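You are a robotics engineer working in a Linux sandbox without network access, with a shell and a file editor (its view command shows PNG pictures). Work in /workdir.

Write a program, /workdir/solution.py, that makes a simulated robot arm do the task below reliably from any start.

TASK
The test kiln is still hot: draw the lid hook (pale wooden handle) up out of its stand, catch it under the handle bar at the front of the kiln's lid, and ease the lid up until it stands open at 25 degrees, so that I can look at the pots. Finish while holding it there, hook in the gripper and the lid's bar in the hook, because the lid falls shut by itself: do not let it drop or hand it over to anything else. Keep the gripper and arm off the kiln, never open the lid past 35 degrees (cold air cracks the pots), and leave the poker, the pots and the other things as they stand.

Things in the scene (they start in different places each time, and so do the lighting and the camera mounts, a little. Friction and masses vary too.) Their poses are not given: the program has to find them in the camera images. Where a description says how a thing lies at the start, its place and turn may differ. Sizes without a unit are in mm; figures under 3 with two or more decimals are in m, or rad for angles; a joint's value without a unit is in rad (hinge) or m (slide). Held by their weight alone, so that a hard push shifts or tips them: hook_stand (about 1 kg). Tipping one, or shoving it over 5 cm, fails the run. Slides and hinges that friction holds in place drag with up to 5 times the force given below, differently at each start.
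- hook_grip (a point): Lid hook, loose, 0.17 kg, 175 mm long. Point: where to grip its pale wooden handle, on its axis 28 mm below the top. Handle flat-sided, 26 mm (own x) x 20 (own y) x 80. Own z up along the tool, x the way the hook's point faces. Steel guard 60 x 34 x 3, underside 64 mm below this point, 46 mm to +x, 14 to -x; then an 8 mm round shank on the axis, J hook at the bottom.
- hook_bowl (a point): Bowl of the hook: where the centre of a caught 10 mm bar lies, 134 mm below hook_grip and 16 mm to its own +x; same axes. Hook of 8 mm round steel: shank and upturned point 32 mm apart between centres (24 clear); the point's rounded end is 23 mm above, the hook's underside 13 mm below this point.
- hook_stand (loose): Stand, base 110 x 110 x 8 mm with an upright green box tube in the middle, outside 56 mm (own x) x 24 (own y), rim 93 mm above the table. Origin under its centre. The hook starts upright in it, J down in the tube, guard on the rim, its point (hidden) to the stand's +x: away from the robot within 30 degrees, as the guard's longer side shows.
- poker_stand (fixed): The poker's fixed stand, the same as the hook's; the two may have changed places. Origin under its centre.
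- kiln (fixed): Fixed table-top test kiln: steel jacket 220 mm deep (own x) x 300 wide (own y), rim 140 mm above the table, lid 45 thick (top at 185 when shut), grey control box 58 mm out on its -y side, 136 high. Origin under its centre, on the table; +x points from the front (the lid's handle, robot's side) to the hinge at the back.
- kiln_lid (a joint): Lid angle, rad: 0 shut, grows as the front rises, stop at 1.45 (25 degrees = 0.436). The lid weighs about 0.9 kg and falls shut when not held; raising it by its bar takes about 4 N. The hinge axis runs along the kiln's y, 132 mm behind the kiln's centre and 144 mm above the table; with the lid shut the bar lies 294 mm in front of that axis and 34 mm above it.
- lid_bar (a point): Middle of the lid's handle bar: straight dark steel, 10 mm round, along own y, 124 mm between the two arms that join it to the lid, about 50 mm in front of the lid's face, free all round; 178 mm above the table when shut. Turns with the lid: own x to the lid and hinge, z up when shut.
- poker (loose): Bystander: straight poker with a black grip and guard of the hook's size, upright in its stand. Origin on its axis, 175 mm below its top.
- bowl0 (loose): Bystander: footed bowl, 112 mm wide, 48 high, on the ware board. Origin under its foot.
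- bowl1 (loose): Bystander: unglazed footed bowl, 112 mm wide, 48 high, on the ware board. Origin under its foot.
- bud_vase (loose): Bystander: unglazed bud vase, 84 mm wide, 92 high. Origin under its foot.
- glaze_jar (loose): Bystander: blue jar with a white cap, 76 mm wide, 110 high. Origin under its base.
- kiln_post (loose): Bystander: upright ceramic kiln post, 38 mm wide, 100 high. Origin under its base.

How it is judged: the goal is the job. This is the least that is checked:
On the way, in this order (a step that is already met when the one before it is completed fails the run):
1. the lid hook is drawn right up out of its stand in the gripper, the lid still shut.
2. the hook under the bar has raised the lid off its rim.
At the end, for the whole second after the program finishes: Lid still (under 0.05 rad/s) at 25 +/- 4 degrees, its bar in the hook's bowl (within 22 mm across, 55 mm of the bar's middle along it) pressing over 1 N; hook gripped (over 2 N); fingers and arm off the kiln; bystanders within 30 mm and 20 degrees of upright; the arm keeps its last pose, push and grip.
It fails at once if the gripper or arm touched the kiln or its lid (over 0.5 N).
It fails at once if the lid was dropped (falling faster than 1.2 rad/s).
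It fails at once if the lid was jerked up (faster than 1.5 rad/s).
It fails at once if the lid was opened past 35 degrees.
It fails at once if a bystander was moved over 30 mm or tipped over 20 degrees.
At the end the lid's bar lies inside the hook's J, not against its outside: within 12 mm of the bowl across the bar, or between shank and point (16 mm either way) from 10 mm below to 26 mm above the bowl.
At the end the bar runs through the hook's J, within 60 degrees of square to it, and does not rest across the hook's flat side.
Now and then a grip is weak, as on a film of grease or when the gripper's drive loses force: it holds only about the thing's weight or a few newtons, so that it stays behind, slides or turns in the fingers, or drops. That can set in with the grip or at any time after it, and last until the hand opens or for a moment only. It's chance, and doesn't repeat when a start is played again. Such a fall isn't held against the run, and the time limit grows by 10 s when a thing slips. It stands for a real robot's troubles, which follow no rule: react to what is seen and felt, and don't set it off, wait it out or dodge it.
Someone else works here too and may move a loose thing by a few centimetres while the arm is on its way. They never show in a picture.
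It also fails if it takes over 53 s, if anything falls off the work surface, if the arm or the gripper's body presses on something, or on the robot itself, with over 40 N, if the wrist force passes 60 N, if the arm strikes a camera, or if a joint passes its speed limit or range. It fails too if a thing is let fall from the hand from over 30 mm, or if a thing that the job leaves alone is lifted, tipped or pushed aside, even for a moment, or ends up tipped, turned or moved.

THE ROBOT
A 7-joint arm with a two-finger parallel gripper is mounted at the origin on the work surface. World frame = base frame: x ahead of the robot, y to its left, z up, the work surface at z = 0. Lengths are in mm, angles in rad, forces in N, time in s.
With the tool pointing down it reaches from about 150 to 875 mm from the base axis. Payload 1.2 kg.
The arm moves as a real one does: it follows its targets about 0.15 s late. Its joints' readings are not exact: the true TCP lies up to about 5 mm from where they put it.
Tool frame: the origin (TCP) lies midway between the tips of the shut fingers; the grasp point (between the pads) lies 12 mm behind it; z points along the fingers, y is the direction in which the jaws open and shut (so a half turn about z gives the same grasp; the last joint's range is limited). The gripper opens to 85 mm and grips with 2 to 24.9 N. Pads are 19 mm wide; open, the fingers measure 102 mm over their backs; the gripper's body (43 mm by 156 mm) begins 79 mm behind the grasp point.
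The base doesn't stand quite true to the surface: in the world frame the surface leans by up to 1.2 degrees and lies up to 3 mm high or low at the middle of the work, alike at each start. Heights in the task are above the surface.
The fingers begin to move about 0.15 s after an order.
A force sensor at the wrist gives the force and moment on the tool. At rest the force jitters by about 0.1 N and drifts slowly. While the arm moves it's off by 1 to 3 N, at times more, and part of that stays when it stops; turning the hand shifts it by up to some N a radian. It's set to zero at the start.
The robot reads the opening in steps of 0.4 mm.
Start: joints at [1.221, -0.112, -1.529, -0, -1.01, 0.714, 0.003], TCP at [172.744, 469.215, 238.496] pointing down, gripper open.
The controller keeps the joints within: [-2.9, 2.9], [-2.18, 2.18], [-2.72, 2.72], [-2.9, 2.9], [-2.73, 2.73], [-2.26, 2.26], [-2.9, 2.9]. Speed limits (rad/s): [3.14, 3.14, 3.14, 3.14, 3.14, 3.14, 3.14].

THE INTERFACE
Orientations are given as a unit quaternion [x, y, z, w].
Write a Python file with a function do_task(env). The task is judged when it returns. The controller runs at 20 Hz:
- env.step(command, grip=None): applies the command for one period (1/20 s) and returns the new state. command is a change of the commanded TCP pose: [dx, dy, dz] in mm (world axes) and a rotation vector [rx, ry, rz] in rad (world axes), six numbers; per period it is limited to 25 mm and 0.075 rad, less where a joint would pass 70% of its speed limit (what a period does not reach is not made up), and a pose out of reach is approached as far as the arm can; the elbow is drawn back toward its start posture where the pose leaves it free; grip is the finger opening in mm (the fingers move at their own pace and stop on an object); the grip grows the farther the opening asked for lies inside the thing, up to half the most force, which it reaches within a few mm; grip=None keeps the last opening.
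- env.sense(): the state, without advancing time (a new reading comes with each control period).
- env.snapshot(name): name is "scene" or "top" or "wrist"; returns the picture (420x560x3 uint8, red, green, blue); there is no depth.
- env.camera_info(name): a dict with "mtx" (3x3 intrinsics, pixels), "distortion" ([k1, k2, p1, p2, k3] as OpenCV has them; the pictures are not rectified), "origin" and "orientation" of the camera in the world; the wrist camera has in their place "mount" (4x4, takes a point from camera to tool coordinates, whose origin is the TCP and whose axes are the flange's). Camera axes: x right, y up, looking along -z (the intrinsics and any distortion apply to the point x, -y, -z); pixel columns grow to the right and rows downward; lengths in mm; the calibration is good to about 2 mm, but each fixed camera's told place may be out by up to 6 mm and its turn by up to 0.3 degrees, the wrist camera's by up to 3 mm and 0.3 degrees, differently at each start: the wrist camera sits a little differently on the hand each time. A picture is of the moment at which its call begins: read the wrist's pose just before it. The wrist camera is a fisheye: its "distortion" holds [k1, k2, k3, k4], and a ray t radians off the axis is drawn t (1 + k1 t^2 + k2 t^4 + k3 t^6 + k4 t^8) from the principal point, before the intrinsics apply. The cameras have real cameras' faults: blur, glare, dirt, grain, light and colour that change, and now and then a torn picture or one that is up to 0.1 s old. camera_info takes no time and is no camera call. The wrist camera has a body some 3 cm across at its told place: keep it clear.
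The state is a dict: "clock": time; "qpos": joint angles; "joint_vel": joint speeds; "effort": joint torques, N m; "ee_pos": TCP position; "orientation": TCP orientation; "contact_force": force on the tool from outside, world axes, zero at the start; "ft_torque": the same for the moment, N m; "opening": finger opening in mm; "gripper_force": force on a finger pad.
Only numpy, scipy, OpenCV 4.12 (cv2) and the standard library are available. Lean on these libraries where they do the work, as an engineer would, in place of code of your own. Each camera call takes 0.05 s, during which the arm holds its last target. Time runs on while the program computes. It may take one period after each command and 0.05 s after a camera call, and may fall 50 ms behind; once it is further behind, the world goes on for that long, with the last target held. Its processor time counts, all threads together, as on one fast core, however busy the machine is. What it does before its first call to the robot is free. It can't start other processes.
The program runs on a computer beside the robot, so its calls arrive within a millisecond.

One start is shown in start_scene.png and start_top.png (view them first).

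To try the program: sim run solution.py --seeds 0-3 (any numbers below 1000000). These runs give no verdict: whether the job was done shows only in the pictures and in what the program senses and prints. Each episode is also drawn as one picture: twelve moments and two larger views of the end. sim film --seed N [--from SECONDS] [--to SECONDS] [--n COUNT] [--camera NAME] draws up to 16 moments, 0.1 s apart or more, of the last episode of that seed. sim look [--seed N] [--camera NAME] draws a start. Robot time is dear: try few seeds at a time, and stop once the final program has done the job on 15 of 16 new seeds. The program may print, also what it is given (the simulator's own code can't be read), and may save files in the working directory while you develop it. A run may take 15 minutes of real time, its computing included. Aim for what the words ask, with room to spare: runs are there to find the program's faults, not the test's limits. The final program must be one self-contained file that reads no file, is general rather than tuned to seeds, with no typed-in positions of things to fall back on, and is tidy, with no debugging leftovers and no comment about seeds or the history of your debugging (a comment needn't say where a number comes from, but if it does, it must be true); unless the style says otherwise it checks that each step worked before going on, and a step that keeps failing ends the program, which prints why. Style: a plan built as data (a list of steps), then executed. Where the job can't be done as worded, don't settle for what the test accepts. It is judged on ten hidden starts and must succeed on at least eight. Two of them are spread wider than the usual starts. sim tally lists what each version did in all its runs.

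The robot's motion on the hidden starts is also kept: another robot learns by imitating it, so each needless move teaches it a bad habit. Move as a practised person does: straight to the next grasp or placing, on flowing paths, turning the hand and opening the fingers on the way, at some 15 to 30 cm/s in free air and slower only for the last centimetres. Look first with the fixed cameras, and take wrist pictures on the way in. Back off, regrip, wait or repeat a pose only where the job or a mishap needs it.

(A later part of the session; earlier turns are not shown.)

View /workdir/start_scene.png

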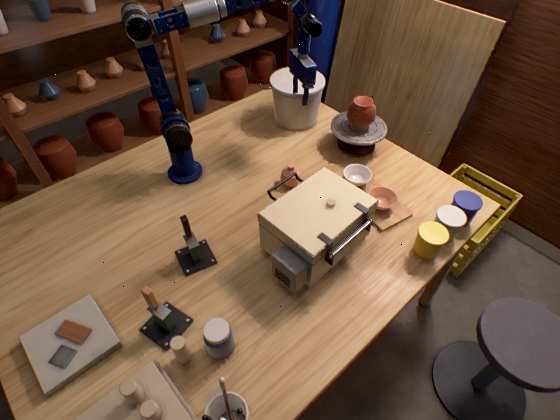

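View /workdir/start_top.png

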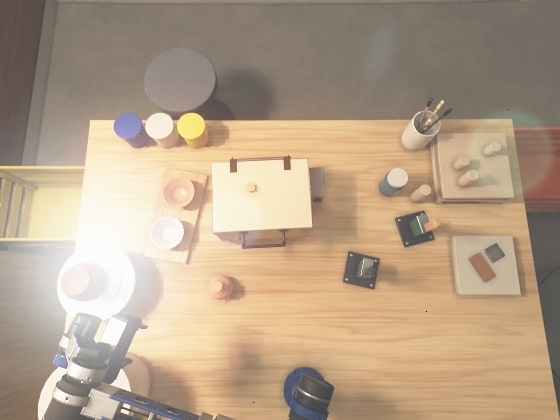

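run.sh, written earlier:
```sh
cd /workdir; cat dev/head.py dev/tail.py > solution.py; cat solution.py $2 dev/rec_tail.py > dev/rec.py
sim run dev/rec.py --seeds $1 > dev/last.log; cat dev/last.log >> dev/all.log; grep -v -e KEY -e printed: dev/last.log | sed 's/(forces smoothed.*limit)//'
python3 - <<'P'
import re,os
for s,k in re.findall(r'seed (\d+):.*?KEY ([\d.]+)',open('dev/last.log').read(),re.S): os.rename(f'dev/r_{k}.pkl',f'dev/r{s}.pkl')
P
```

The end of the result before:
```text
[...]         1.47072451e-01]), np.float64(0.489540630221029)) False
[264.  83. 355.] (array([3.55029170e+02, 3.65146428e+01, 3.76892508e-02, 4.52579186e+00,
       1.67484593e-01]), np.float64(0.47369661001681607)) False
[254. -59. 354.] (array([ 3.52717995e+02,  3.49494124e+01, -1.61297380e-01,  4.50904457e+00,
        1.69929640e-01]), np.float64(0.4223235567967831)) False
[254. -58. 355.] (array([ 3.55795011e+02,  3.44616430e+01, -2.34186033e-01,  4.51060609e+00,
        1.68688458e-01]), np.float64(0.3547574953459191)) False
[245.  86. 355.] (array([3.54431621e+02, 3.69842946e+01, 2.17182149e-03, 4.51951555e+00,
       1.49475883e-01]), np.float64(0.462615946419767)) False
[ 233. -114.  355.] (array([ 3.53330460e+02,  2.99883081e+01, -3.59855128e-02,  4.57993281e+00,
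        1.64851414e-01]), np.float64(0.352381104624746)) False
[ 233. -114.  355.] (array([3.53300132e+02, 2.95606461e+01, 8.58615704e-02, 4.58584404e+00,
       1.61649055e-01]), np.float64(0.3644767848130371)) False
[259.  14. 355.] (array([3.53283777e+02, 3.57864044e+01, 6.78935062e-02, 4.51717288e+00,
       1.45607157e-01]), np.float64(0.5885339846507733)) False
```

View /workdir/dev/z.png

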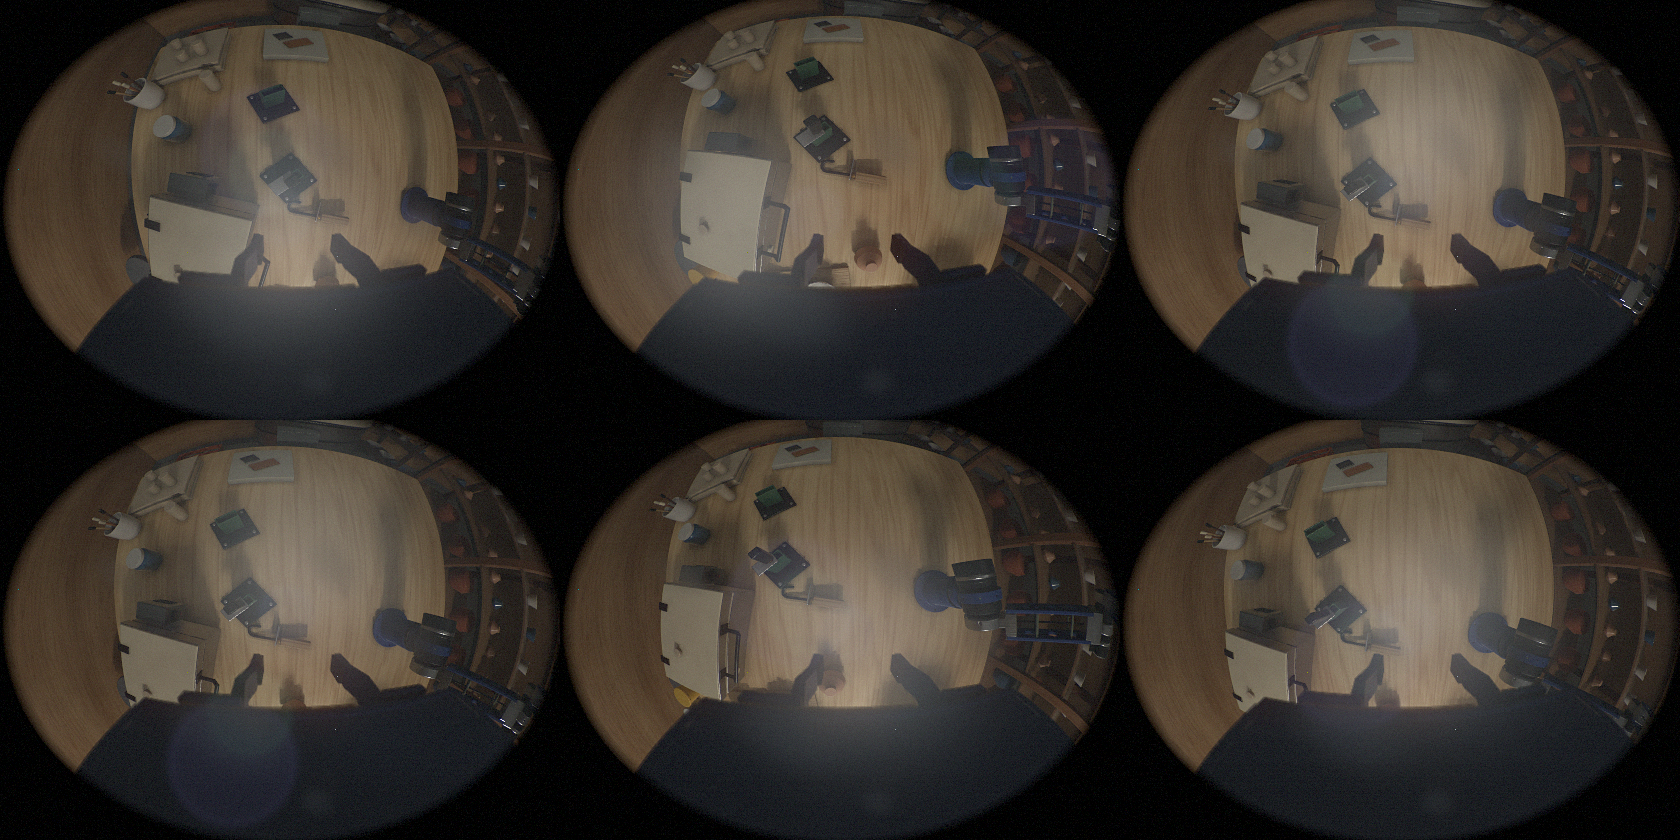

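```bash
cd /workdir && cat dev/tail.py
```

```bash
cd /workdir && cat dev/fallen.py dev/plan.py; cat dev/run.sh
```

```bash
cd /workdir && cat dev/head.py
```

```text


# ---------------------------------------------------------------- moving the arm

class Trouble(Exception):
    """A step did not work."""


class LeftInStand(Trouble):
    """The hook slid out of the fingers while still in its tube."""


class Dropped(Trouble):
    """The hook fell from the fingers."""


def hand_frame(pose):
    """Tool frame at (x, y, z, yaw): pointing down, the jaws opening along yaw."""
    return upright(pose) @ frame(turn=HOOK_AXES_IN_TOOL)


def straight(pose, speed):
    """The single waypoint (x, y, z, yaw, speed) of a straight move."""
    return np.array([[*pose, speed]])


def route(*corners):
    """Waypoints (x, y, z, yaw, speed) along corners (pose, speed toward it, rounding)."""
    rows = np.array([[*pose, speed] for pose, speed, _ in corners], float)
    legs = np.linalg.norm(np.diff(rows[:, :3], axis=0), axis=1) + 1e-6
    shares = np.r_[1, np.full(len(legs) - 2, 0.5), 1]  # of each leg, that one corner may round off
    waypoints = []
    for i, (_, _, rounding) in enumerate(corners[1:-1]):
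        before, corner, after = rows[i:i + 3]
        enter = corner + (before - corner) * min(rounding / legs[i], shares[i])
        leave = corner + (after - corner) * min(rounding / legs[i + 1], shares[i + 1])
        enter[3:], leave[4] = corner[3:], after[4]
        waypoints += [(1 - u) ** 2 * enter + 2 * u * (1 - u) * corner + u ** 2 * leave for u in np.linspace(0, 1, 8)]
    return np.array(waypoints + [rows[-1]])


class Arm:
    """Steers the downward hand: a lead point runs along waypoints and the hand trails it smoothly."""

    SMOOTHING = 6  # periods
    LAG = 0.11     # of the readings behind what was sent

    def __init__(self, env):
        self.env = env
        self.state = env.sense()
        self.lead = np.array([*START_TCP, self.reading(0)[3]])
        self.sent, self.stride = self.lead.copy(), 0
        self.history = deque([np.r_[self.state["clock"], self.sent]], 12)
        self.trail = deque([self.lead] * self.SMOOTHING, self.SMOOTHING)
        self.forces = deque([self.state["contact_force"]], 3)
        self.grips = deque([0], 4)
        self.jaws = None
        self.last_picture = -np.inf

    def tool(self):
        return frame(self.state["ee_pos"], Rotation.from_quat(self.state["orientation"]).as_matrix())

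    def reading(self, near_yaw):
        """The measured (x, y, z, yaw), the yaw within half a turn of near_yaw."""
        x, y, _ = self.tool()[:3, 1]
        return np.array([*self.state["ee_pos"], near_yaw + wrap(np.arctan2(y, x) - near_yaw)])

    def force(self):
        return np.median(self.forces, 0)

    def empty(self):
        return self.state["opening"] < HANDLE_WIDTH - 4 or max(self.grips) < NO_GRIP

    def weak(self):
        return all(NO_GRIP < force < WEAK_GRIP for force in list(self.grips)[-2:])

    def picture(self):
        self.state = self.env.sense()
        self.last_picture = self.state["clock"]
        return View(self.env.snapshot("wrist"), self.env.camera_info("wrist"), self.tool())

    def picture_due(self, interval):
        return self.state["clock"] - self.last_picture > interval - PERIOD / 2

    def send(self):
        """One control period toward the mean of the trail."""
        move = np.mean(self.trail, 0) - self.sent
        length = np.linalg.norm(move[:3])
        self.stride = min(length, self.stride + 2.5, 18)  # time lost to a picture is made up gently
        move = np.r_[move[:3] * self.stride / (length + 1e-9), np.clip(move[3], -0.07, 0.07)]
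        self.state = self.env.step(np.r_[move[:3], 0, 0, move[3]], self.jaws)
        self.sent += move
        self.forces.append(self.state["contact_force"])
        self.grips.append(self.state["gripper_force"])
        self.history.append(np.r_[self.state["clock"], self.sent])
        if np.linalg.norm(self.force()) < 6:
            self.make_up_shortfall()

    def make_up_shortfall(self):
        """The controller drops what a period does not reach, so in free air keep sent true to the readings."""
        times, *poses = np.array(self.history).T
        error = self.reading(self.sent[3]) - [np.interp(times[-1] - self.LAG, times, pose) for pose in poses]
        play = np.array([1.5, 1.5, 1.5, 0.01]) + 0.12 * np.ptp(poses, axis=1) / np.ptp(times)
        excess = 0.2 * (error - np.clip(error, -play, play))
        self.sent += excess
        for entry in self.history:
            entry[1:] += excess

    def follow(self, waypoints, watch=None, stop=False, most_force=MOST_FORCE):
        """Run along waypoints(), asked anew each period so that it can follow fresh measurements.

        watch() is called after each period. Without stop, the hand is still under way on return
        and flows into the next move.
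        """
        index, rest = 0, self.SMOOTHING * stop
        most_force = max(most_force, np.linalg.norm(self.force()) + 6)
        path = waypoints()
        while index < len(path) or rest > 0:
            missed = self.env.sense()["clock"] - self.history[-1][0] > PERIOD / 2
            for _ in range(1 + missed):
                rest -= index == len(path)
                index = self.advance(path, index)
                self.trail.append(self.lead)
            self.send()
            if np.linalg.norm(self.force()) > most_force:
                self.trail.extend([self.reading(self.sent[3])] * self.SMOOTHING)
                raise Trouble("the hand met something")
            if watch:
                watch()
            path = waypoints()

    def advance(self, path, index):
        """Move the lead point on by one period; returns the index of its next waypoint."""
        time_left = PERIOD
        for i in range(min(index, len(path) - 1), len(path)):
            gap = path[i, :4] - self.lead
            needed = max(np.linalg.norm(gap[:3]) / path[i, 4], abs(gap[3]) / TURN_RATE)
            if needed > time_left:
                self.lead = self.lead + gap * time_left / needed
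                return max(i, index)
            self.lead, time_left = path[i, :4], time_left - needed
        return len(path)

    def halt(self):
        self.lead = np.mean(self.trail, 0)
        self.trail.extend([self.lead] * self.SMOOTHING)

    def dwell(self, seconds, watch=None, until=lambda: False):
        """Stay put for at most the given time; returns whether until() came true."""
        for _ in range(round(seconds / PERIOD)):
            if until():
                break
            self.trail.append(self.lead)
            self.send()
            if watch:
                watch()
        return until()

    def open_jaws(self):
        self.jaws = JAWS_OPEN
        self.dwell(0.8, until=lambda: self.state["opening"] > JAWS_OPEN - 15)

    def ease_jaws(self, force):
        """Slacken the grip on the handle until it is down to about that force."""
        self.jaws = max(self.jaws, HANDLE_WIDTH - 0.25)
        for _ in range(25):
            if self.dwell(0.2, until=lambda: self.state["gripper_force"] < force):
                break
            self.jaws += np.clip((self.state["gripper_force"] - force) / 60, 0.01, 0.1)

    def close_jaws(self):
        self.jaws = JAWS_SHUT
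        self.dwell(1.0, until=lambda: self.state["gripper_force"] > 10)
        if abs(self.state["opening"] - HANDLE_WIDTH) > 4 or self.state["gripper_force"] < WEAK_GRIP:
            raise Trouble("the fingers did not close firmly on the handle")


# ---------------------------------------------------------------- the job

class Track:
    """An estimate that is the median of its last few well supported fits."""

    def __init__(self, values, memory=3):
        self.values, self.fits = np.array(values, float), deque(maxlen=memory)

    def add(self, fit):
        if fit.support > GOOD_SUPPORT:
            self.fits.append(fit.values)
            self.values = np.median(self.fits, 0)

    def confirmed(self, count, tolerance):
        """Whether that many fits agree with the estimate on x and y."""
        return sum(np.linalg.norm((fit - self.values)[:2]) < tolerance for fit in self.fits) >= count


class Job:
    """The robot, what it knows of the scene, and the actions that the plan is made of."""

    ENTRY = np.array([-48, 0, -42])  # the bowl from the bar, before the point passes beneath it
    UNDER = np.array([1, 0, -42])    # and after
    DRAW = 108                       # the rise that takes the hook clear of its tube
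    HOVER = 115                      # the rise above the grip at which the empty hand travels
    GIVE = np.radians(1)             # aimed beyond the goal, as the arm gives under the lid's weight

    def __init__(self, env):
        self.env, self.arm = env, Arm(env)
        self.kiln = self.stand = self.poker = None
        self.hold = self.first_hold = None  # how the hook sits in the fingers, now and when gripped
        self.idle_force = None              # the wrist force before the lid is taken up
        self.fallen = self.fallen_side = self.fallen_turn = None

    # ---- poses

    def hand_for(self, point, place, yaw):
        """Hand pose that puts a point of the held hook at a place, the hook facing along yaw."""
        yaw += self.hold.values[4]
        offset = apply(hand_frame([0, 0, 0, yaw]) @ held_hook(self.hold.values), point)
        return np.array([*(place - offset), yaw])

    def at_handle(self, rise=0):
        stand = self.stand.values
        return np.array([*(standing_hook(stand)[:3, 3] + GRASP_POINT + [0, 0, rise]), stand[3] + stand[6]])

    def at_bar(self, offset=(0, 0, 0), angle=0):
        kiln = self.kiln.values
        return self.hand_for(BOWL, apply(lid_frame(kiln, angle), BAR + offset), kiln[3])

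    def in_tube(self, rise=0):
        stand = self.stand.values
        return self.hand_for(BOWL, apply(upright(stand), GRIP_IN_STAND + BOWL + [0, 0, rise]), stand[3])

    def bowl(self):
        return apply(self.arm.tool() @ held_hook(self.hold.values), BOWL)

    def distance_to(self, pose):
        return np.linalg.norm(self.arm.state["ee_pos"][:2] - pose[:2])

    def carry_height(self, start, end):
        """Hand height for carrying the hook: over the poker and the kiln if they are in the way."""
        line = np.linspace([*start[:2], 0], [*end[:2], 0], 40)
        x, y, _ = apply(np.linalg.inv(upright(self.kiln.values)), line).T
        near_kiln = (x > -LID_HALF_DEPTH - 70) & (abs(y) < LID_HALF_WIDTH + 110)
        near_bar = (x > BAR[0] - 55) & (abs(y) < 110)
        near_poker = np.linalg.norm(line[:, :2] - self.poker[:2], axis=1) < 100
        underside = LID_TOP + 35 if (near_kiln | near_bar | near_poker).any() else 145
        return self.hand_for([0, 0, -HOOK_LENGTH_BELOW_GRIP], np.array([0, 0, underside]), 0)[2]

    def carry(self, goal, watch):
        """Up, across and down to goal(), in one rounded path."""
        start = self.arm.lead
        height = max(self.carry_height(start, goal()), start[2], goal()[2])

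        def waypoints():
            x, y, _, yaw = end = goal()
            return route((start, 0, 0), ([*start[:2], height, start[3]], FAST, 45),
                         ([x, y, height, yaw], FAST, 45), (end, MEDIUM, 0))

        self.arm.follow(waypoints, watch)

    # ---- watching

    def watch_stand(self):
        """Refine the stand's pose once it is near; a clear jump seen from above means it was moved."""
        arm = self.arm
        if self.distance_to(self.stand.values) > 240 or not arm.picture_due(0.2):
            return
        view = arm.picture()
        fit = measure_stand(view, arm.state["opening"], self.stand.values, self.poker)
        if handle_paleness(view, fit.values) < LEAST_PALENESS:
            return
        overhead = self.distance_to(self.at_handle()) < 15
        if overhead and fit.support > 0.65 and np.linalg.norm((fit.values - self.stand.values)[:2]) > 18:
            self.stand.fits.clear()
        self.stand.add(fit)

    def watch_hook(self, interval=0.2, slides=(0, -6, -12, -18)):
        """Follow the hook in the fingers; returns the wrist picture if it took one."""
        arm = self.arm
        if arm.empty():
            in_tube = self.distance_to(self.in_tube()) < 12 and arm.state["ee_pos"][2] < self.at_handle(125)[2]
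            raise (LeftInStand if in_tube else Dropped)("the hook slipped out of the fingers")
        if not arm.picture_due(interval):
            return None
        view = arm.picture()
        guess = np.r_[self.first_hold[:2], self.hold.values[2:]]
        self.hold.add(measure_hold(view, [guess + [0, 0, slide, 0, 0] for slide in slides], [0.2, 0.2, 6, 0.05]))
        return view

    def watch_grip(self, interval=0.25):
        """As watch_hook, but a grip that gives way ends the step."""
        view = self.watch_hook(interval)
        if self.arm.weak():
            raise Trouble("the grip went weak")
        latest = self.hold.fits[-1]
        if latest[2] < self.first_hold[2] - MOST_SLIDE or abs(latest[3]) > abs(self.first_hold[3]) + 0.2:
            self.hold.values = latest
            raise Trouble("the hook moved in the fingers")
        return view

    def watch_kiln(self):
        """Watch the grip, and refine the kiln's pose once its bar is near."""
        near = self.distance_to(self.at_bar()) < 130
        view = self.watch_grip(0.15 if near else 0.4)
        if view and near:
            self.kiln.add(measure_kiln(view, self.kiln.values, self.hold.values))

    def watch_tube(self):
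        """Watch the hook, and refine the empty stand's pose once it is near."""
        view = self.watch_hook(0.3)
        if view and self.distance_to(self.in_tube()) < 100:
            boxes = hand_boxes(view.tool, HANDLE_WIDTH) + hook_boxes(view.tool @ held_hook(self.hold.values), 3)
            plate = measure_plate(view, lambda pose: boxes, self.stand.values, self.poker)
            self.stand.add(Fit(np.r_[plate.values[:2], self.stand.values[2], plate.values[3], 0, 0, 0], plate.support))

    def lid_angle(self, expected):
        """The lid's angle from two wrist pictures, or None if they don't show it. The bar must be in the J."""
        fits = [measure_lid(self.arm.picture(), self.kiln.values, expected, self.hold.values) for _ in range(2)]
        seen = [fit.values for fit in fits if fit.support > GOOD_SUPPORT]
        if not seen:
            return None
        offsets = [apply(np.linalg.inv(lid_frame(values, values[4])), self.bowl()) - BAR for values in seen]
        if not any((abs(offset) < [11, 45, 18]).all() for offset in offsets):
            raise Trouble("the bar is not in the hook's bowl")
        return np.mean(seen, 0)[4]

    def bearing_lid(self):
        return self.idle_force[2] - self.arm.force()[2] > 2.5

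    def take_hold(self, guesses, spread):
        """Note how the freshly gripped hook sits in the fingers."""
        fits = [measure_hold(self.arm.picture(), guesses, spread) for _ in range(2)]
        best = max(fits, key=lambda fit: fit.support)
        if best.support < 0.45:
            raise Trouble("the hook is not seen between the fingers")
        self.first_hold, self.hold = best.values, Track(best.values)
        self.hold.fits.extend([best.values] * 2)

    # ---- the actions of the plan

    def look_around(self):
        views = [View(np.median([self.env.snapshot(name) for _ in range(3)], 0), self.env.camera_info(name))
                 for name in ("top", "scene")]
        found = survey(views)
        if found is None:
            raise Trouble("the fixed cameras do not show the kiln and both stands")
        kiln, stand, self.poker = found
        self.kiln, self.stand = Track(kiln), Track([*stand, 0, 0, 0])

    def reach_handle(self):
        arm, start = self.arm, self.arm.lead
        arm.jaws = JAWS_OPEN
        self.stand = Track(self.stand.values)
        distance = self.distance_to(self.at_handle())
        if distance > 12:
            arm.follow(lambda: route((start, 0, 0), (self.at_handle(self.HOVER), FAST, min(60, distance)),
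                                     (self.at_handle(50), MEDIUM, 0)), self.watch_stand)
        if not arm.dwell(1.5, self.watch_stand, until=lambda: self.stand.confirmed(2, 5)):
            missing = Trouble if self.hold is None else Dropped
            raise missing("the wrist camera does not show the hook in its stand")
        if arm.lead[2] > self.at_handle(45)[2]:
            arm.follow(lambda: straight(self.at_handle(45), MEDIUM), self.watch_stand)

        def watch():
            self.watch_stand()
            if np.linalg.norm((self.at_handle() - arm.lead)[:2]) > 15:
                raise Trouble("the stand was moved from under the hand")

        arm.follow(lambda: straight(self.at_handle(), SLOW), watch, stop=True)

    def grip_handle(self):
        self.arm.close_jaws()
        ideal = self.arm.tool() @ held_hook(np.zeros(5))
        _, dy, dz = apply(np.linalg.inv(ideal), standing_hook(self.stand.values)[:3, 3])
        self.take_hold([np.array([0, dy, dz, 0, 0])], [3, 3, 1.5, 0.02])

    def draw_hook(self):
        start = self.arm.lead
        self.arm.follow(lambda: route((start, 0, 0), (start + [0, 0, 25, 0], SLOW, 5),
                                      (start + [0, 0, self.DRAW, 0], MEDIUM, 0)), lambda: self.watch_grip(0.15))

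    def carry_to_bar(self):
        self.kiln = Track(self.kiln.values, 7)
        self.carry(lambda: self.at_bar(self.ENTRY + [0, 0, 12]), self.watch_kiln)

    def catch_bar(self):
        arm = self.arm
        arm.follow(lambda: straight(self.at_bar(self.ENTRY + [10, 0, 0]), SLOW), self.watch_kiln)
        if not arm.dwell(1.5, self.watch_kiln, until=lambda: self.kiln.confirmed(2, 4)):
            raise Trouble("the wrist camera does not show the lid's bar")
        start = arm.lead
        arm.follow(lambda: route((start, 0, 0), (self.at_bar(self.UNDER), SLOW, 10),
                                 (self.at_bar([1, 0, -6]), SLOW, 0)), self.watch_kiln)
        self.idle_force = arm.force()

    def swing_lid(self, start, end, speed, watch, stop=False):
        """Take the bowl along the bar's arc between two lid angles."""
        angles = np.linspace(start, end, 8)
        self.arm.follow(lambda: np.array([[*self.at_bar(angle=angle), speed] for angle in angles]), watch, stop)

    def lift_lid(self):
        self.swing_lid(0, LID_AJAR, CREEP, lambda: self.watch_grip(0.15))
        if not self.bearing_lid() and (self.lid_angle(LID_AJAR / 2) or 0) < LID_AJAR / 4:
            raise Trouble("the hook did not take up the lid")

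    def raise_lid(self):
        self.swing_lid(LID_AJAR, LID_GOAL + self.GIVE, SLOW, self.watch_grip, stop=True)

    def hold_lid(self):
        aim = LID_GOAL + self.GIVE
        for _ in range(3):
            self.arm.dwell(0.25, self.watch_grip)
            angle = self.lid_angle(LID_GOAL)
            if angle is None:
                if not self.bearing_lid():
                    raise Trouble("the lid is not on the hook")
                print("The lid is held open, going by the hand's pose and load; the camera does not confirm it.")
                return
            if abs(angle - LID_GOAL) < np.radians(1.6):
                print(f"The lid is held open at {np.degrees(angle):.1f} degrees.")
                return
            self.swing_lid(aim, aim + LID_GOAL - angle, CREEP, self.watch_grip, stop=True)
            aim += LID_GOAL - angle
        raise Trouble("the lid does not settle at its angle")

    # ---- the actions that make good a mishap

    def let_go(self):
        self.arm.open_jaws()

    def back_off(self):
        self.arm.open_jaws()
        x, y, z, yaw = self.arm.lead
        self.arm.follow(lambda: straight([x, y, max(z, LID_TOP + 75), yaw], MEDIUM), stop=True)

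    def lower_lid(self):
        x, _, z = apply(np.linalg.inv(upright(self.kiln.values)), self.bowl()) - HINGE
        angle = np.arctan2(z, -x) - np.arctan2(BAR[2] - HINGE[2], HINGE[0] - BAR[0])
        if angle > 0.1:
            self.swing_lid(angle, 0.1, MEDIUM, self.watch_hook)
        if angle > 0:
            self.swing_lid(min(angle, 0.1), 0, SLOW, self.watch_hook)

    def unhook(self):
        start = self.arm.lead
        across = apply(np.linalg.inv(upright(self.kiln.values)), self.bowl())[0] - BAR[0]
        if across > self.ENTRY[0] + 10:
            self.arm.follow(lambda: route((start, 0, 0), (self.at_bar([min(across, 0), 0, self.UNDER[2]]), SLOW, 8),
                                          (self.at_bar(self.ENTRY), SLOW, 0)), self.watch_hook)

    def put_back(self):
        arm = self.arm
        if self.bowl()[2] > RIM_HEIGHT + 15:
            self.stand = Track(self.stand.values)
            if self.distance_to(self.in_tube()) > 25:
                self.carry(lambda: self.in_tube(self.DRAW), self.watch_tube)
            arm.follow(lambda: straight(self.in_tube(self.DRAW), SLOW), self.watch_tube, stop=True)
        slide = self.hold.values[2]

        def watch():
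            self.watch_hook(0.15, slides=(0, -6, 6, 12))
            if self.hold.values[2] > slide + MOST_SLIDE and self.bowl()[2] > RIM_HEIGHT - 15:
                raise Trouble("the hook missed its tube")

        if self.bowl()[2] > RIM_HEIGHT - 15:
            arm.follow(lambda: straight(self.in_tube(60), CREEP), watch)
        seat = np.r_[arm.lead[:2], self.in_tube()[2], arm.lead[3]]
        arm.follow(lambda: straight(seat, SLOW), watch, stop=True)
        arm.open_jaws()

    def lift_clear(self):
        x, y, z, yaw = self.arm.lead
        self.arm.follow(lambda: straight([x, y, max(z, self.in_tube(self.DRAW)[2]), yaw], SLOW),
                        self.watch_hook, stop=True)

#FALLEN
```

```text
    # ---- picking up a hook that fell

    def fixed_boxes(self):
        return [(upright(self.kiln.values), box) for box in KILN_BOXES] + [(upright(self.poker), STAND_BOX)]

    def at_fallen(self, rise=0):
        pose = self.fallen.values
        x, y, z = lying_hook(pose, self.fallen_side)[:3, 3] + GRASP_POINT
        neutral = np.arctan2(y, x) + np.pi / 2  # the yaw at which the last joint is centred
        return np.array([x, y, max(z, 8) + rise, neutral + wrap(pose[3] + self.fallen_turn - neutral)])

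    def room_for_hand(self, pose):
        """Whether the last joint allows the pose and the hand stays clear of the kiln and the poker."""
        if abs(np.arctan2(pose[1], pose[0]) + np.pi / 2 - pose[3]) > MOST_TURN:
            return False
        cloud = np.vstack([np.stack(np.meshgrid(*np.linspace(*box, 12).T), -1).reshape(-1, 3)
                           for box in (HAND_BODY, WRIST_CAMERA_BODY)])
        cloud = apply(hand_frame(pose), cloud)
        for box_frame, (low, high) in self.fixed_boxes():
            local = apply(np.linalg.inv(box_frame), cloud)
            if ((local[:, :2] > low[:2] - 6).all(1) & (local < high + 6).all(1)).any():
                return False
        return True

    def find_fallen(self):
        arm = self.arm
        arm.jaws = JAWS_OPEN
        dropped_at = arm.lead
        for shift in ([0, 0, 0], [-100, 100, 0], [-100, -40, 0]):
            x, y, _ = dropped_at[:3] + about("z", self.kiln.values[3]) @ shift
            x, y = np.array([x, y]) * max(1, 260 / np.hypot(x, y))
            arm.follow(lambda: straight([x, y, max(dropped_at[2], 260), dropped_at[3]], FAST), stop=True)
            arm.dwell(0.6)
            view = arm.picture()
            boxes = hand_boxes(view.tool, JAWS_OPEN) + self.fixed_boxes()
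            fit, self.fallen_side = search_lying(view, boxes, dropped_at[:2])
            if fit.support > 0.58:
                self.fallen = Track(fit.values)
                return
        raise Trouble("it is not seen lying on the table")

    def reach_fallen(self):
        arm, start = self.arm, self.arm.lead
        for turn in (0, np.pi)[::-self.fallen_side]:  # first the grasp that shows the J to the camera
            self.fallen_turn = turn
            if self.room_for_hand(self.at_fallen()):
                break
        else:
            raise Trouble("the hand would touch the kiln or the poker")

        def watch():
            if self.distance_to(self.at_fallen()) < 80 and arm.picture_due(0.2):
                view = arm.picture()
                boxes = hand_boxes(view.tool, arm.state["opening"]) + self.fixed_boxes()
                self.fallen.add(refine_lying(view, boxes, self.fallen.values, self.fallen_side))

        arm.jaws = JAWS_NARROW
        arm.follow(lambda: route((start, 0, 0), (self.at_fallen(240), FAST, 30), (self.at_fallen(110), MEDIUM, 0)),
                   watch)
        if not arm.dwell(1.5, watch, until=lambda: self.fallen.confirmed(2, 5)):
            raise Trouble("it does not show from above")
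        arm.follow(lambda: straight(self.at_fallen(), SLOW), watch, stop=True, most_force=7)

    def grip_fallen(self):
        self.arm.close_jaws()

    def hang_hook(self):
        """Lift the handle in a light grip, so that the hook turns between the pads until it hangs."""
        arm = self.arm
        x, y, z, yaw = arm.lead
        arm.follow(lambda: straight([x, y, z + 20, yaw], SLOW), stop=True)
        arm.ease_jaws(3.2)
        arm.follow(lambda: straight([x, y, HOOK_LENGTH_BELOW_GRIP - 6, yaw], SLOW), stop=True)
        if arm.empty():
            raise Dropped("it slipped out of the fingers")
        arm.ease_jaws(2)
        arm.dwell(0.2)
        arm.close_jaws()
        self.take_hold([np.array([0, dy, dz, roll, self.fallen_turn]) for roll in np.arange(-0.45, 0.5, 0.1)
                        for dy in (-3, 3) for dz in (-7, 0)], [3, 3, 4, 0.05])


# ---------------------------------------------------------------- the plan

# After a step fails, its retreat is run and the hook is fetched anew.
Step = namedtuple("Step", "name action retreat")

LOOK = Step("find the kiln and the stands", Job.look_around, [])
LET_GO = Step("open the fingers", Job.let_go, [])
BACK_OFF = Step("back off", Job.back_off, [])
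PUT_BACK_AGAIN = [Step("lift the hook clear", Job.lift_clear, []), Step("try the tube again", Job.put_back, [])]
PUT_BACK = [Step("put the hook back for a fresh grip", Job.put_back, PUT_BACK_AGAIN)]
UNHOOK = [Step("take the hook from under the bar", Job.unhook, [])] + PUT_BACK
SHUT_LID = [Step("lower the lid", Job.lower_lid, [])] + UNHOOK

FROM_STAND = [
    Step("reach for the hook's handle", Job.reach_handle, [BACK_OFF, LOOK]),
    Step("grip the handle", Job.grip_handle, [LET_GO]),
    Step("draw the hook from its stand", Job.draw_hook, PUT_BACK),
]
FROM_TABLE = [
    Step("find the fallen hook", Job.find_fallen, [BACK_OFF]),
    Step("reach for the fallen hook", Job.reach_fallen, [BACK_OFF]),
    Step("grip the fallen hook", Job.grip_fallen, [BACK_OFF]),
    Step("stand the hook up in the fingers", Job.hang_hook, []),
]
OPEN_LID = [
    Step("carry the hook to the lid's bar", Job.carry_to_bar, PUT_BACK),
    Step("catch the hook under the bar", Job.catch_bar, UNHOOK),
    Step("lift the lid off its rim", Job.lift_lid, SHUT_LID),
    Step("ease the lid open", Job.raise_lid, SHUT_LID),
    Step("hold the lid open", Job.hold_lid, SHUT_LID),
]
PLAN = [LOOK] + FROM_STAND + OPEN_LID
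MOST_FAILURES = 5


def replan(step, trouble):
    """The steps to run after a failed one; none if there is no safe way on."""
    if step is LOOK:
        return PLAN
    if isinstance(trouble, Dropped):
        return FROM_TABLE + OPEN_LID
    if isinstance(trouble, LeftInStand):
        return [LET_GO] + FROM_STAND + OPEN_LID
    if not step.retreat:
        return []
    return step.retreat + (FROM_TABLE if step in FROM_TABLE else FROM_STAND) + OPEN_LID


def do_task(env):
    job, todo, failures = Job(env), deque(PLAN), 0
    while todo:
        step = todo.popleft()
        try:
            step.action(job)
        except Trouble as trouble:
            job.arm.halt()
            failures += 1
            todo = deque(replan(step, trouble) if failures < MOST_FAILURES else [])
            print(f"Could not {step.name}: {trouble}. {'Trying again.' if todo else 'Giving up.'}")
cd /workdir; cat dev/head.py dev/tail.py dev/fallen.py dev/plan.py | grep -v "^#FALLEN" > solution.py; cat solution.py $2 dev/rec_tail.py > dev/rec.py
sim run dev/rec.py --seeds $1 > dev/last.log; cat dev/last.log >> dev/all.log; grep -v -e KEY -e printed: dev/last.log | sed 's/(forces smoothed.*limit)//'
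python3 - <<'P'
import re,os
for s,k in re.findall(r'seed (\d+):.*?KEY ([\d.]+)',open('dev/last.log').read(),re.S): os.rename(f'dev/r_{k}.pkl',f'dev/r{s}.pkl')
P
```

```text
"""Draw the lid hook from its stand, catch the kiln lid's bar and hold the lid open at 25 degrees.

The fixed cameras find the kiln and the two stands. The wrist camera refines them on the way in
and keeps an eye on the hook in the fingers. PLAN lists the steps and do_task runs them.
Lengths are in mm, angles in rad, forces in N, times in s.
"""
from collections import deque, namedtuple

import cv2
import numpy as np
from scipy.ndimage import maximum_filter
from scipy.spatial.transform import Rotation

cv2.setNumThreads(1)

# The hook, in its own frame: origin at the grip point, z up the tool, x toward its point.
HANDLE = np.array([[-13, -10, -52], [13, 10, 28]])
GUARD = np.array([[-14, -17, -64], [46, 17, -61]])
BOWL = np.array([16, 0, -134])
BEND = [(16 - 16 * np.cos(angle), 0, -127 - 16 * np.sin(angle)) for angle in np.linspace(0, np.pi, 7)]
ROD = np.array([(0, 0, -68), *BEND, (32, 0, -113)])  # centre line of shank and J
HOOK_LENGTH_BELOW_GRIP = 147
HANDLE_WIDTH = 26
LYING_TILT = 0.17  # on the table it rests on its guard and its J, the handle raised

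# A stand, in its own frame.
PLATE_HALF, PLATE_TOP, RIM_HEIGHT = 55, 8, 93
STAND_BOX = np.array([[-32, -18, 0], [32, 18, 185]])  # the tube with a tool in it
GRIP_IN_STAND = np.array([-16, 0, 157])

# The kiln with its lid shut, in its own frame.
HINGE = np.array([132, 0, 144])
BAR = np.array([-162, 0, 178])
LID_HALF_DEPTH, LID_HALF_WIDTH, LID_TOP = 112, 152, 185
STRAPS = [(74, 112, 74, 96), (74, 112, -96, -74)]
KILN_BOXES = np.array([[[-113, -153, 0], [140, 153, 205]],     # jacket and lid
                       [[-168, -71, 155], [-112, 71, 184]],    # handle
                       [[-70, -210, 0], [90, -150, 137]]])     # control box
LID_AJAR, LID_GOAL = np.radians([5, 25])

# The hand, in the tool frame.
GRASP_POINT = np.array([0, 0, -12])
HAND_BODY = np.array([[-26, -82, -140], [26, 82, -84]])
WRIST_CAMERA_BODY = np.array([[-88, -2, -190], [40, 40, -130]])
HOOK_AXES_IN_TOOL = np.array([[0, 1, 0], [1, 0, 0], [0, 0, -1]])
JAWS_OPEN, JAWS_NARROW, JAWS_SHUT = 60, 46, 12
NO_GRIP, WEAK_GRIP = 0.5, 6
MOST_SLIDE = 7.5  # of the handle in the fingers, before it is gripped afresh

# Motion.
START_TCP = np.array([172.744, 469.215, 238.496])  # the controller's target at the start
PERIOD = 0.05
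FAST, MEDIUM, SLOW, CREEP = 240, 150, 80, 40
TURN_RATE = 1.3
MOST_TURN = 2.7  # of the last joint
MOST_FORCE = 16


# ---------------------------------------------------------------- geometry

def frame(position=(0, 0, 0), turn=None):
    matrix = np.eye(4)
    matrix[:3, 3] = position
    if turn is not None:
        matrix[:3, :3] = turn
    return matrix


def about(axis, angle):
    return Rotation.from_rotvec(np.eye(3)["xyz".index(axis)] * angle).as_matrix()


def wrap(angle):
    return (angle + np.pi) % (2 * np.pi) - np.pi


def apply(matrix, points):
    return np.asarray(points) @ matrix[:3, :3].T + matrix[:3, 3]


def upright(pose):
    """Frame of something standing at (x, y, z, yaw, ...)."""
    return frame(pose[:3], about("z", pose[3]))


def standing_hook(stand):
    """Hook frame from (x, y, z, yaw) of its stand and (dx, dy, dyaw) of play in the tube."""
    return upright(stand) @ frame(GRIP_IN_STAND + [stand[4], stand[5], 0], about("z", stand[6]))


def held_hook(hold):
    """Hook frame in the tool from (dx, dy, dz, roll, turn) off the ideal grasp.

    turn is 0, or pi for a hook gripped the other way round.
    """
    return frame(GRASP_POINT, HOOK_AXES_IN_TOOL) @ frame(hold[:3], about("x", hold[3]) @ about("z", hold[4]))


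def lying_hook(pose, side):
    """Hook frame from (x, y, z, yaw, tilt) of the guard edge it lies on; side is the sign of its y that is up."""
    return upright(pose) @ frame(turn=about("x", side * (np.pi / 2 - pose[4]))) \
        @ frame([0, side * GUARD[1, 1], -GUARD[:, 2].mean()])


def lid_frame(kiln, angle):
    """Takes points of the shut lid in the kiln's frame to the world, the lid open by angle."""
    return upright(kiln) @ frame(HINGE, about("y", angle)) @ frame(-HINGE)


# ---------------------------------------------------------------- pictures

class View:
    """A picture and the camera that took it. A wrist picture also needs the tool's frame."""

    def __init__(self, picture, info, tool=None):
        self.image = cv2.GaussianBlur(np.sqrt(picture.astype(np.float32) + 8), (5, 5), 0.7)
        self.matrix, self.distortion = np.array(info["mtx"]), np.array(info["distortion"])
        self.tool = tool
        if tool is None:
            pose = frame(info["origin"], Rotation.from_quat(info["orientation"]).as_matrix())
        else:
            pose = tool @ info["mount"]
        self.eye, self.axes = pose[:3, 3], pose[:3, :3] * [1, -1, -1]

    def project(self, points):
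        local = ((points - self.eye) @ self.axes).reshape(-1, 1, 3)
        lens = cv2 if self.tool is None else cv2.fisheye
        pixels, _ = lens.projectPoints(local, np.zeros(3), np.zeros(3), self.matrix, self.distortion)
        return pixels.reshape(points.shape[:-1] + (2,))

    def sample(self, pixels):
        return cv2.remap(self.image, pixels.astype(np.float32), None, cv2.INTER_LINEAR,
                         borderMode=cv2.BORDER_REPLICATE)

    def plan(self, grid, height):
        """The picture as it lies on a level plane, at the grid's points."""
        rows, columns = grid.shape[:2]
        sparse = cv2.resize(grid, (columns // 3, rows // 3))
        pixels = self.project(np.dstack([sparse, np.full(sparse.shape[:2], height)]))
        return self.sample(cv2.resize(pixels, (columns, rows)))

    def blocked(self, points, boxes):
        """Which points lie behind one of the boxes, each given as (frame, corners)."""
        hidden = np.zeros(len(points), bool)
        for box_frame, corners in boxes:
            inverse = np.linalg.inv(box_frame)
            eye = apply(inverse, self.eye)
            crossings = (corners[:, None] - eye) / (apply(inverse, points) - eye + 1e-9)
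            enter, leave = crossings.min(0).max(1), crossings.max(0).min(1)
            hidden |= (enter < leave) & (enter < 0.97) & (leave > 0)
        return hidden


# ---------------------------------------------------------------- search by plan-view patterns

CELL = 4.0
Match = namedtuple("Match", "score place yaw")

STAND_PATTERN = [(-70, 70, -70, 70, 1), (-55, 55, -55, 55, -1), (-36, 36, -36, 36, 0)]
LID_PATTERN = [(-167, -157, -70, 70, 1), (-160, -115, 62, 70, 1), (-160, -115, -70, -62, 1)] \
    + [strap + (1,) for strap in STRAPS]


def plan_grid(centre, half_x, half_y):
    steps = [np.arange(-(half // CELL), half // CELL + 1) * CELL for half in (half_x, half_y)]
    return np.stack(np.meshgrid(*steps, indexing="ij"), -1) + centre


def draw_pattern(rectangles, yaw, half):
    """Plan view of rectangles (x0, x1, y0, y1, value) turned by yaw."""
    size, fine = 2 * int(half // CELL) + 1, 4
    canvas = np.zeros((size * fine, size * fine), np.float32)
    for x0, x1, y0, y1, value in rectangles:
        corners = np.array([[x0, y0], [x1, y0], [x1, y1], [x0, y1]]) @ about("z", yaw)[:2, :2].T
        corners = (corners / CELL + size / 2) * fine - 0.5
        cv2.fillConvexPoly(canvas, np.round(corners[:, ::-1] * 16).astype(np.int32), value, shift=4)
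    return cv2.resize(canvas, (size, size), interpolation=cv2.INTER_AREA)


def stand_scores(view, grid, yaws):
    """Per yaw and place, how well a dark square on a lighter ground fits: 1 at best."""
    shade = view.plan(grid, PLATE_TOP).mean(2)
    scores = []
    for yaw in yaws:
        pattern = draw_pattern(STAND_PATTERN, yaw, 100)
        ground, plate = (part / part.sum() for part in (pattern.clip(0), (-pattern).clip(0)))
        light, dark = cv2.filter2D(shade, -1, ground), cv2.filter2D(shade, -1, plate)
        variance = cv2.filter2D(shade ** 2, -1, (ground + plate) / 2) - ((light + dark) / 2) ** 2
        scores.append((light - dark) / 2 / np.sqrt(variance.clip(0) + 0.3))
    return np.array(scores)


def lid_scores(view, grid, yaws):
    """Per yaw and place, how well the dark handle and hinge straps fit: 1 at best."""
    shade = view.plan(grid, (BAR[2] + LID_TOP) / 2).mean(2)
    dark = np.minimum(cv2.morphologyEx(shade, cv2.MORPH_BLACKHAT, np.ones((9, 9))), 3.5)
    margin = int(184 // CELL)
    return np.array([np.pad(cv2.matchTemplate(dark, draw_pattern(LID_PATTERN, yaw, 184),
                                              cv2.TM_CCOEFF_NORMED), margin) for yaw in yaws])


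def best_matches(scores, grid, yaws, count=1, apart=90):
    """The best places that the views agree on, each as a list of one Match per view."""
    slack = (3, 5, 5)  # steps of yaw, x and y within which the views may differ
    joint = sum(maximum_filter(score, slack) + 0.3 * score for score in scores)
    found = []
    for _ in range(count):
        peak = np.unravel_index(joint.argmax(), joint.shape)
        window = tuple(slice(max(i - n // 2, 0), i + n // 2 + 1) for i, n in zip(peak, slack))
        matches = []
        for score in scores:
            turn, row, column = np.unravel_index(score[window].argmax(), score[window].shape)
            matches.append(Match(score[window].max(), grid[window[1:]][row, column], yaws[window[0]][turn]))
        found.append(matches)
        joint[:, np.linalg.norm(grid - grid[peak[1:]], axis=2) < apart] = -np.inf
    return found


# ---------------------------------------------------------------- fitting edges in wrist pictures

Edges = namedtuple("Edges", "points dark")
Fit = namedtuple("Fit", "values support")
GOOD_SUPPORT = 0.5
LEAST_PALENESS = 1.5


def edges(*lines):
    """Points along lines (start, end, spacing, dark), each paired with one 1 mm further on.

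    dark says that the darker side is known to be the left one, seen from above.
    """
    points, darks = [], []
    for start, end, spacing, dark in lines:
        start, span = np.array(start, float), np.subtract(end, start)
        length = np.linalg.norm(span)
        count = max(round(length / spacing), 1)
        for share in (np.arange(count) + 0.5) / count:
            points.append([start + share * span, start + (share + 1 / length) * span])
            darks.append(dark)
    return Edges(np.array(points), np.array(darks))


def outline(x0, x1, y0, y1, z, spacing, dark):
    inset = 2
    return [((x0 + inset, y0, z), (x1 - inset, y0, z), spacing, dark),
            ((x1, y0 + inset, z), (x1, y1 - inset, z), spacing, dark),
            ((x1 - inset, y1, z), (x0 + inset, y1, z), spacing, dark),
            ((x0, y1 - inset, z), (x0, y0 + inset, z), spacing, dark)]


PLATE_EDGES = edges(*outline(-PLATE_HALF, PLATE_HALF, -PLATE_HALF, PLATE_HALF, PLATE_TOP, 7, True))
LID_RIGHT, LID_BACK, LID_LEFT, LID_FRONT = outline(-LID_HALF_DEPTH, LID_HALF_DEPTH, -LID_HALF_WIDTH, LID_HALF_WIDTH,
                                                   LID_TOP, 14, False)
LID_EDGES = edges(LID_RIGHT, LID_LEFT, LID_FRONT,
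                  *[line for strap in STRAPS for line in outline(*strap, LID_TOP + 2, 10, True)[::2]],
                  (BAR + [5, -56, 0], BAR + [5, 56, 0], 4, True), (BAR + [-5, 56, 0], BAR + [-5, -56, 0], 4, True))


def hook_edges(near):
    """Guard and handle of the upright hook; near is the sign of its y that faces the camera."""
    across = [(-7.5, 28), (7.5, 28), (10, 25.5), (9, -51)]  # (y, z): top face, its chamfer, lower end
    return edges(*outline(*GUARD[:, 0], *GUARD[:, 1], GUARD[1, 2], 4, False),
                 *[((-9, y * near, z), (9, y * near, z), 2.5, False) for y, z in across],
                 *[((x, 7 * near, -45), (x, 7 * near, 22), 9, False) for x in HANDLE[:, 0]])


def lying_edges(side):
    """Outline of the hook lying on its side, seen from above."""
    lines = []
    for start, end in zip(ROD, ROD[1:]):
        right = 4 * side * np.cross(end - start, [0, 1, 0]) / np.linalg.norm(end - start)
        lines += [(start + right, end + right, 5, True), (end - right, start - right, 5, True)]
    lines += [((x, 5 * side, -48), (x, 5 * side, 25), 5, False) for x in HANDLE[:, 0]]
    lines += [((-9, 7 * side, z), (9, 7 * side, z), 4, False) for z in HANDLE[:, 2]]
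    return edges(*lines, ((-12, 17 * side, -62.5), (44, 17 * side, -62.5), 7, False))


HOOK_EDGES, TURNED_HOOK_EDGES = hook_edges(-1), hook_edges(1)
LYING_EDGES = {side: lying_edges(side) for side in (1, -1)}


def edge_strength(view, pixels, normals, dark, offsets):
    """Colour step across each edge point, at the given offsets along its normal."""
    line = pixels[:, None] + normals[:, None] * offsets[:, None]
    step = view.sample(line + 0.6 * normals[:, None]) - view.sample(line - 0.6 * normals[:, None])
    return np.where(dark[:, None], step.mean(2).clip(0), np.sqrt((step ** 2).mean(2)))


def project_edges(view, points):
    pixels = view.project(points)
    along = pixels[..., 1, :] - pixels[..., 0, :]
    return pixels[..., 0, :], along[..., ::-1] * [-1, 1] / np.linalg.norm(along, axis=-1, keepdims=True)


def fit_edges(view, parts, guess, spread, boxes, reaches=(6, 4, 2.5, 2.5), contrast=0.5):
    """Adjust guess until the parts' edges lie on the picture's.

    parts is a list of (Edges, function from the values to their frame); spread says how far each
    value may be off; boxes may hide edges. The support is the share of edge points that were met.
    """
    def place(values):
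        return np.vstack([apply(frame_of(values), part.points) for part, frame_of in parts])

    values, spread = np.array(guess, float), np.array(spread, float)
    seen = ~view.blocked(place(values)[:, 0], boxes)
    if seen.sum() < 25:
        return Fit(values, 0.0)
    dark = np.concatenate([part.dark for part, _ in parts])[seen]
    nudged = np.array([place(values + nudge)[seen, 0] for nudge in np.diag(spread) / 100])
    slopes = (view.project(nudged) - view.project(place(values)[seen, 0])) * 100
    for reach in reaches:
        pixels, normals = project_edges(view, place(values)[seen])
        offsets = np.arange(-reach, reach + 0.1, 0.25)
        strength = edge_strength(view, pixels, normals, dark, offsets)
        best = (strength * np.exp(-0.5 * (offsets / reach) ** 2 * (reach > 3))).argmax(1)
        peak = strength[np.arange(len(best)), best]
        trust = (peak / contrast).clip(0, 1) * (peak > 0.15) * (abs(offsets[best]) < reach)
        jacobian, drift = (slopes * normals).sum(2).T, (values - guess) / spread
        change = np.zeros(len(values))
        for scale in (reach, reach / 2, reach / 4, reach / 4):
            weight = trust / (1 + ((jacobian @ change - offsets[best]) / scale) ** 2)
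            change = np.linalg.solve(jacobian.T * weight @ jacobian + np.eye(len(values)),
                                     jacobian.T * weight @ offsets[best] - drift)
        values = values + change * spread
    return Fit(values, np.mean(trust * (abs(jacobian @ change - offsets[best]) < 1)))


def hand_boxes(tool, opening):
    finger = np.array([[-12, opening / 2 - 0.5, -90], [12, opening / 2 + 13, 3]])
    return [(tool, HAND_BODY), (tool, finger), (tool, finger * [1, -1, 1])]


def hook_boxes(hook, margin=0):
    return [(hook, box + [[-margin], [margin]]) for box in (HANDLE, GUARD)]


def handle_paleness(view, stand):
    """How much the handle in a stand is lighter and redder than the stand's black plate."""
    handle = np.array([GRIP_IN_STAND + [x, 0, z] for x in (-4, 0, 4) for z in range(-45, 10, 5)])
    plate = np.array([[x, y, PLATE_TOP] for x in (-30, 0, 30) for y in (-46, 46)])
    handle, plate = (view.sample(view.project(apply(upright(stand), part))[None])[0] @ [2, 0, -1]
                     for part in (handle, plate))
    return np.median(handle) - np.percentile(plate, 25)


def measure_plate(view, boxes, stand, poker):
    """Pose of the hook's stand, which may have been moved by some centimetres."""
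    grid = plan_grid(stand[:2], 150, 150)
    yaws = stand[3] + np.radians(np.arange(-18, 19, 6))
    scores = stand_scores(view, grid, yaws)
    scores[:, np.linalg.norm(grid - stand[:2], axis=2) > 75] = 0
    scores[:, np.linalg.norm(grid - poker[:2], axis=2) < 70] = 0
    (match,), = best_matches([scores], grid, yaws)
    fits = [fit_edges(view, [(PLATE_EDGES, upright)], guess, [8, 8, 4, 0.1], boxes(guess), (5, 2.5))
            for guess in (stand[:4], [*match.place, stand[2], match.yaw])]
    return max(fits, key=lambda fit: fit.support)


def measure_stand(view, opening, stand, poker):
    """The stand with the hook in it: the seven values that standing_hook takes."""
    def boxes(pose):
        return hand_boxes(view.tool, opening) + hook_boxes(standing_hook([*pose, 0, 0, 0]))

    plate = measure_plate(view, boxes, stand, poker).values
    return fit_edges(view, [(PLATE_EDGES, upright), (HOOK_EDGES, standing_hook)], [*plate, 0, 0, 0],
                     [5, 5, 8, 0.05, 2.5, 2.5, 0.04], boxes(plate))


def measure_kiln(view, kiln, hold):
    """Pose of the shut kiln, seen past the hand and the hook. No support unless the bar shows."""
    boxes = hand_boxes(view.tool, HANDLE_WIDTH) + hook_boxes(view.tool @ held_hook(hold), 4)
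    if view.blocked(apply(upright(kiln), np.linspace(BAR - [0, 55, 0], BAR + [0, 55, 0], 12)), boxes).sum() > 7:
        return Fit(kiln, 0.0)
    guesses = [[*apply(upright(kiln), [shift, 0, 0])[:2], 0, kiln[3]] for shift in (-12, -6, 0, 6, 12)]
    return max((fit_edges(view, [(LID_EDGES, upright)], guess, [10, 10, 2, 0.05], boxes, (7, 4, 2.5, 2))
                for guess in guesses), key=lambda fit: fit.support)


def measure_lid(view, kiln, angle, hold):
    """Kiln pose and lid angle, five values in all, the lid being open by about angle."""
    boxes = hand_boxes(view.tool, HANDLE_WIDTH) + hook_boxes(view.tool @ held_hook(hold), 4)
    return max((fit_edges(view, [(LID_EDGES, lambda v: lid_frame(v, v[4]))], [*kiln, angle + shift],
                          [2, 2, 0.3, 0.01, 0.05], boxes) for shift in (-0.06, 0, 0.06)), key=lambda fit: fit.support)


def measure_hold(view, guesses, spread):
    """Where the hook sits in the fingers. The first guess is kept unless another fits clearly better."""
    fits = []
    for guess in guesses:
        boxes = hand_boxes(view.tool, HANDLE_WIDTH) + hook_boxes(view.tool @ held_hook(guess))
        part = HOOK_EDGES if np.cos(guess[4]) > 0 else TURNED_HOOK_EDGES
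        fits.append(fit_edges(view, [(part, lambda v: view.tool @ held_hook(v))], guess, [*spread, 1e-4], boxes,
                              (3, 2, 2)))
    best = max(fits, key=lambda fit: fit.support)
    return best if best.support > fits[0].support + 0.08 else fits[0]


def rod_darkness(view, hook):
    """The share by which most of the lying hook's J is darker than the table on both sides of it."""
    centres, along = (ROD[1:] + ROD[:-1]) / 2, np.diff(ROD, axis=0)
    across = np.cross(along, [0, 1, 0]) / np.linalg.norm(along, axis=1, keepdims=True)
    points = centres[:, None] + across[:, None] * np.array([-9, 9, -2, 0, 2])[:, None]
    shade = view.sample(view.project(apply(hook, points))).mean(2)
    return np.percentile(1 - shade[:, 2:].min(1) / shade[:, :2].min(1), 35)


def measure_lying(view, boxes, pose, side):
    """Pose of the hook lying on the table. Hidden parts, or a J that is not dark, lessen the support."""
    fit = fit_edges(view, [(LYING_EDGES[side], lambda v: lying_hook(v, side))], pose, [6, 6, 1, 0.1, 0.03],
                    boxes, (4, 2.5, 2, 1.5))
    hook = lying_hook(fit.values, side)
    hidden = view.blocked(apply(hook, LYING_EDGES[side].points[:, 0]), boxes).mean()
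    return Fit(fit.values, fit.support * (1 - 0.7 * hidden) * np.clip(0.4 + 5 * rod_darkness(view, hook), 0.4, 1))


def refine_lying(view, boxes, pose, side):
    """As measure_lying, also tried with the handle further to either side, as its shadow looks much like it."""
    sideways = np.array([np.cos(pose[3]), np.sin(pose[3]), 0, side / 75, 0])
    return max((measure_lying(view, boxes, pose + shift * sideways, side) for shift in (0, -5, 5, -10, 10)),
               key=lambda fit: fit.support)


def search_lying(view, boxes, centre):
    """The best Fit of a hook lying on the table around centre, and which side of it is up."""
    grid, yaws = plan_grid(centre, 340, 340), np.radians(np.arange(0, 360, 6))
    plan = view.plan(grid, 15)
    slope = cv2.Sobel(plan, -1, 0, 1) + 1j * cv2.Sobel(plan, -1, 1, 0)
    direction = (slope ** 2).mean(2)  # squared, so that an edge reads the same from both sides
    direction /= abs(direction) + 15
    too_far = np.linalg.norm(grid - centre, axis=2) > 250
    found = []
    for side, part in LYING_EDGES.items():
        scores = []
        for yaw in yaws:
            points = apply(lying_hook([0, 0, 0, yaw, LYING_TILT], side), part.points) @ [1, 1j, 0]
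            cells = np.round(points[:, 0] / CELL) + 26 * (1 + 1j)
            pattern = np.zeros((53, 53), np.complex64)
            np.add.at(pattern, (cells.real.astype(int), cells.imag.astype(int)), -np.diff(points)[:, 0] ** 2)
            scores.append(cv2.filter2D(direction.real, -1, pattern.real)
                          + cv2.filter2D(direction.imag, -1, pattern.imag))
        for match, in best_matches([np.where(too_far, 0, scores)], grid, yaws, 30, apart=20):
            found.append((measure_lying(view, boxes, [*match.place, 0, match.yaw, LYING_TILT], side), side))
    found.sort(key=lambda entry: -entry[0].support)
    return max(((refine_lying(view, boxes, fit.values, side), side) for fit, side in found[:5]),
               key=lambda entry: entry[0].support)


# ---------------------------------------------------------------- the first look

# Centre and half sizes of the parts of the table that are searched.
KILN_SEARCH_AREA = ([580, 40], 440, 620)
STAND_SEARCH_AREA = ([450, -100], 320, 560)


def confirm(views, candidates, part, boxes_of):
    """Each candidate fitted to the edges in each fixed view, the best supported first."""
    fitted = []
    for matches in candidates:
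        poses = [[*match.place, 0, match.yaw] for match in matches]
        fitted.append([fit_edges(view, [(part, upright)], pose, [10, 10, 1, 0.1], boxes_of(pose), (4, 2.5, 2), 1.5)
                       for view, pose in zip(views, poses)])
    return sorted(fitted, key=lambda fits: -sum(fit.support for fit in fits))


def mean_pose(fits):
    return np.average([fit.values for fit in fits], 0, [fit.support ** 2 + 1e-6 for fit in fits])


def survey(views):
    """Poses of the kiln, the hook's stand and the poker's stand, or None if one is not seen."""
    grid, yaws = plan_grid(*KILN_SEARCH_AREA), np.radians(np.arange(-40, 41, 4))
    candidates = best_matches([lid_scores(view, grid, yaws) for view in views], grid, yaws, 5)
    lid = confirm(views, candidates, LID_EDGES, lambda pose: [])[0]
    grid, yaws = plan_grid(*STAND_SEARCH_AREA), np.radians(np.arange(-45, 46, 6))
    candidates = best_matches([stand_scores(view, grid, yaws) for view in views], grid, yaws, 8)
    stands = confirm(views, candidates, PLATE_EDGES, lambda pose: hook_boxes(standing_hook([*pose, 0, 0, 0])))[:2]
    if min(max(fit.support for fit in fits) for fits in [lid, *stands]) < 0.45:
        return None
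    poker, hook = sorted(stands, key=lambda fits: sum(map(handle_paleness, views, [fit.values for fit in fits])))
    return mean_pose(lid), mean_pose(hook), mean_pose(poker)
```

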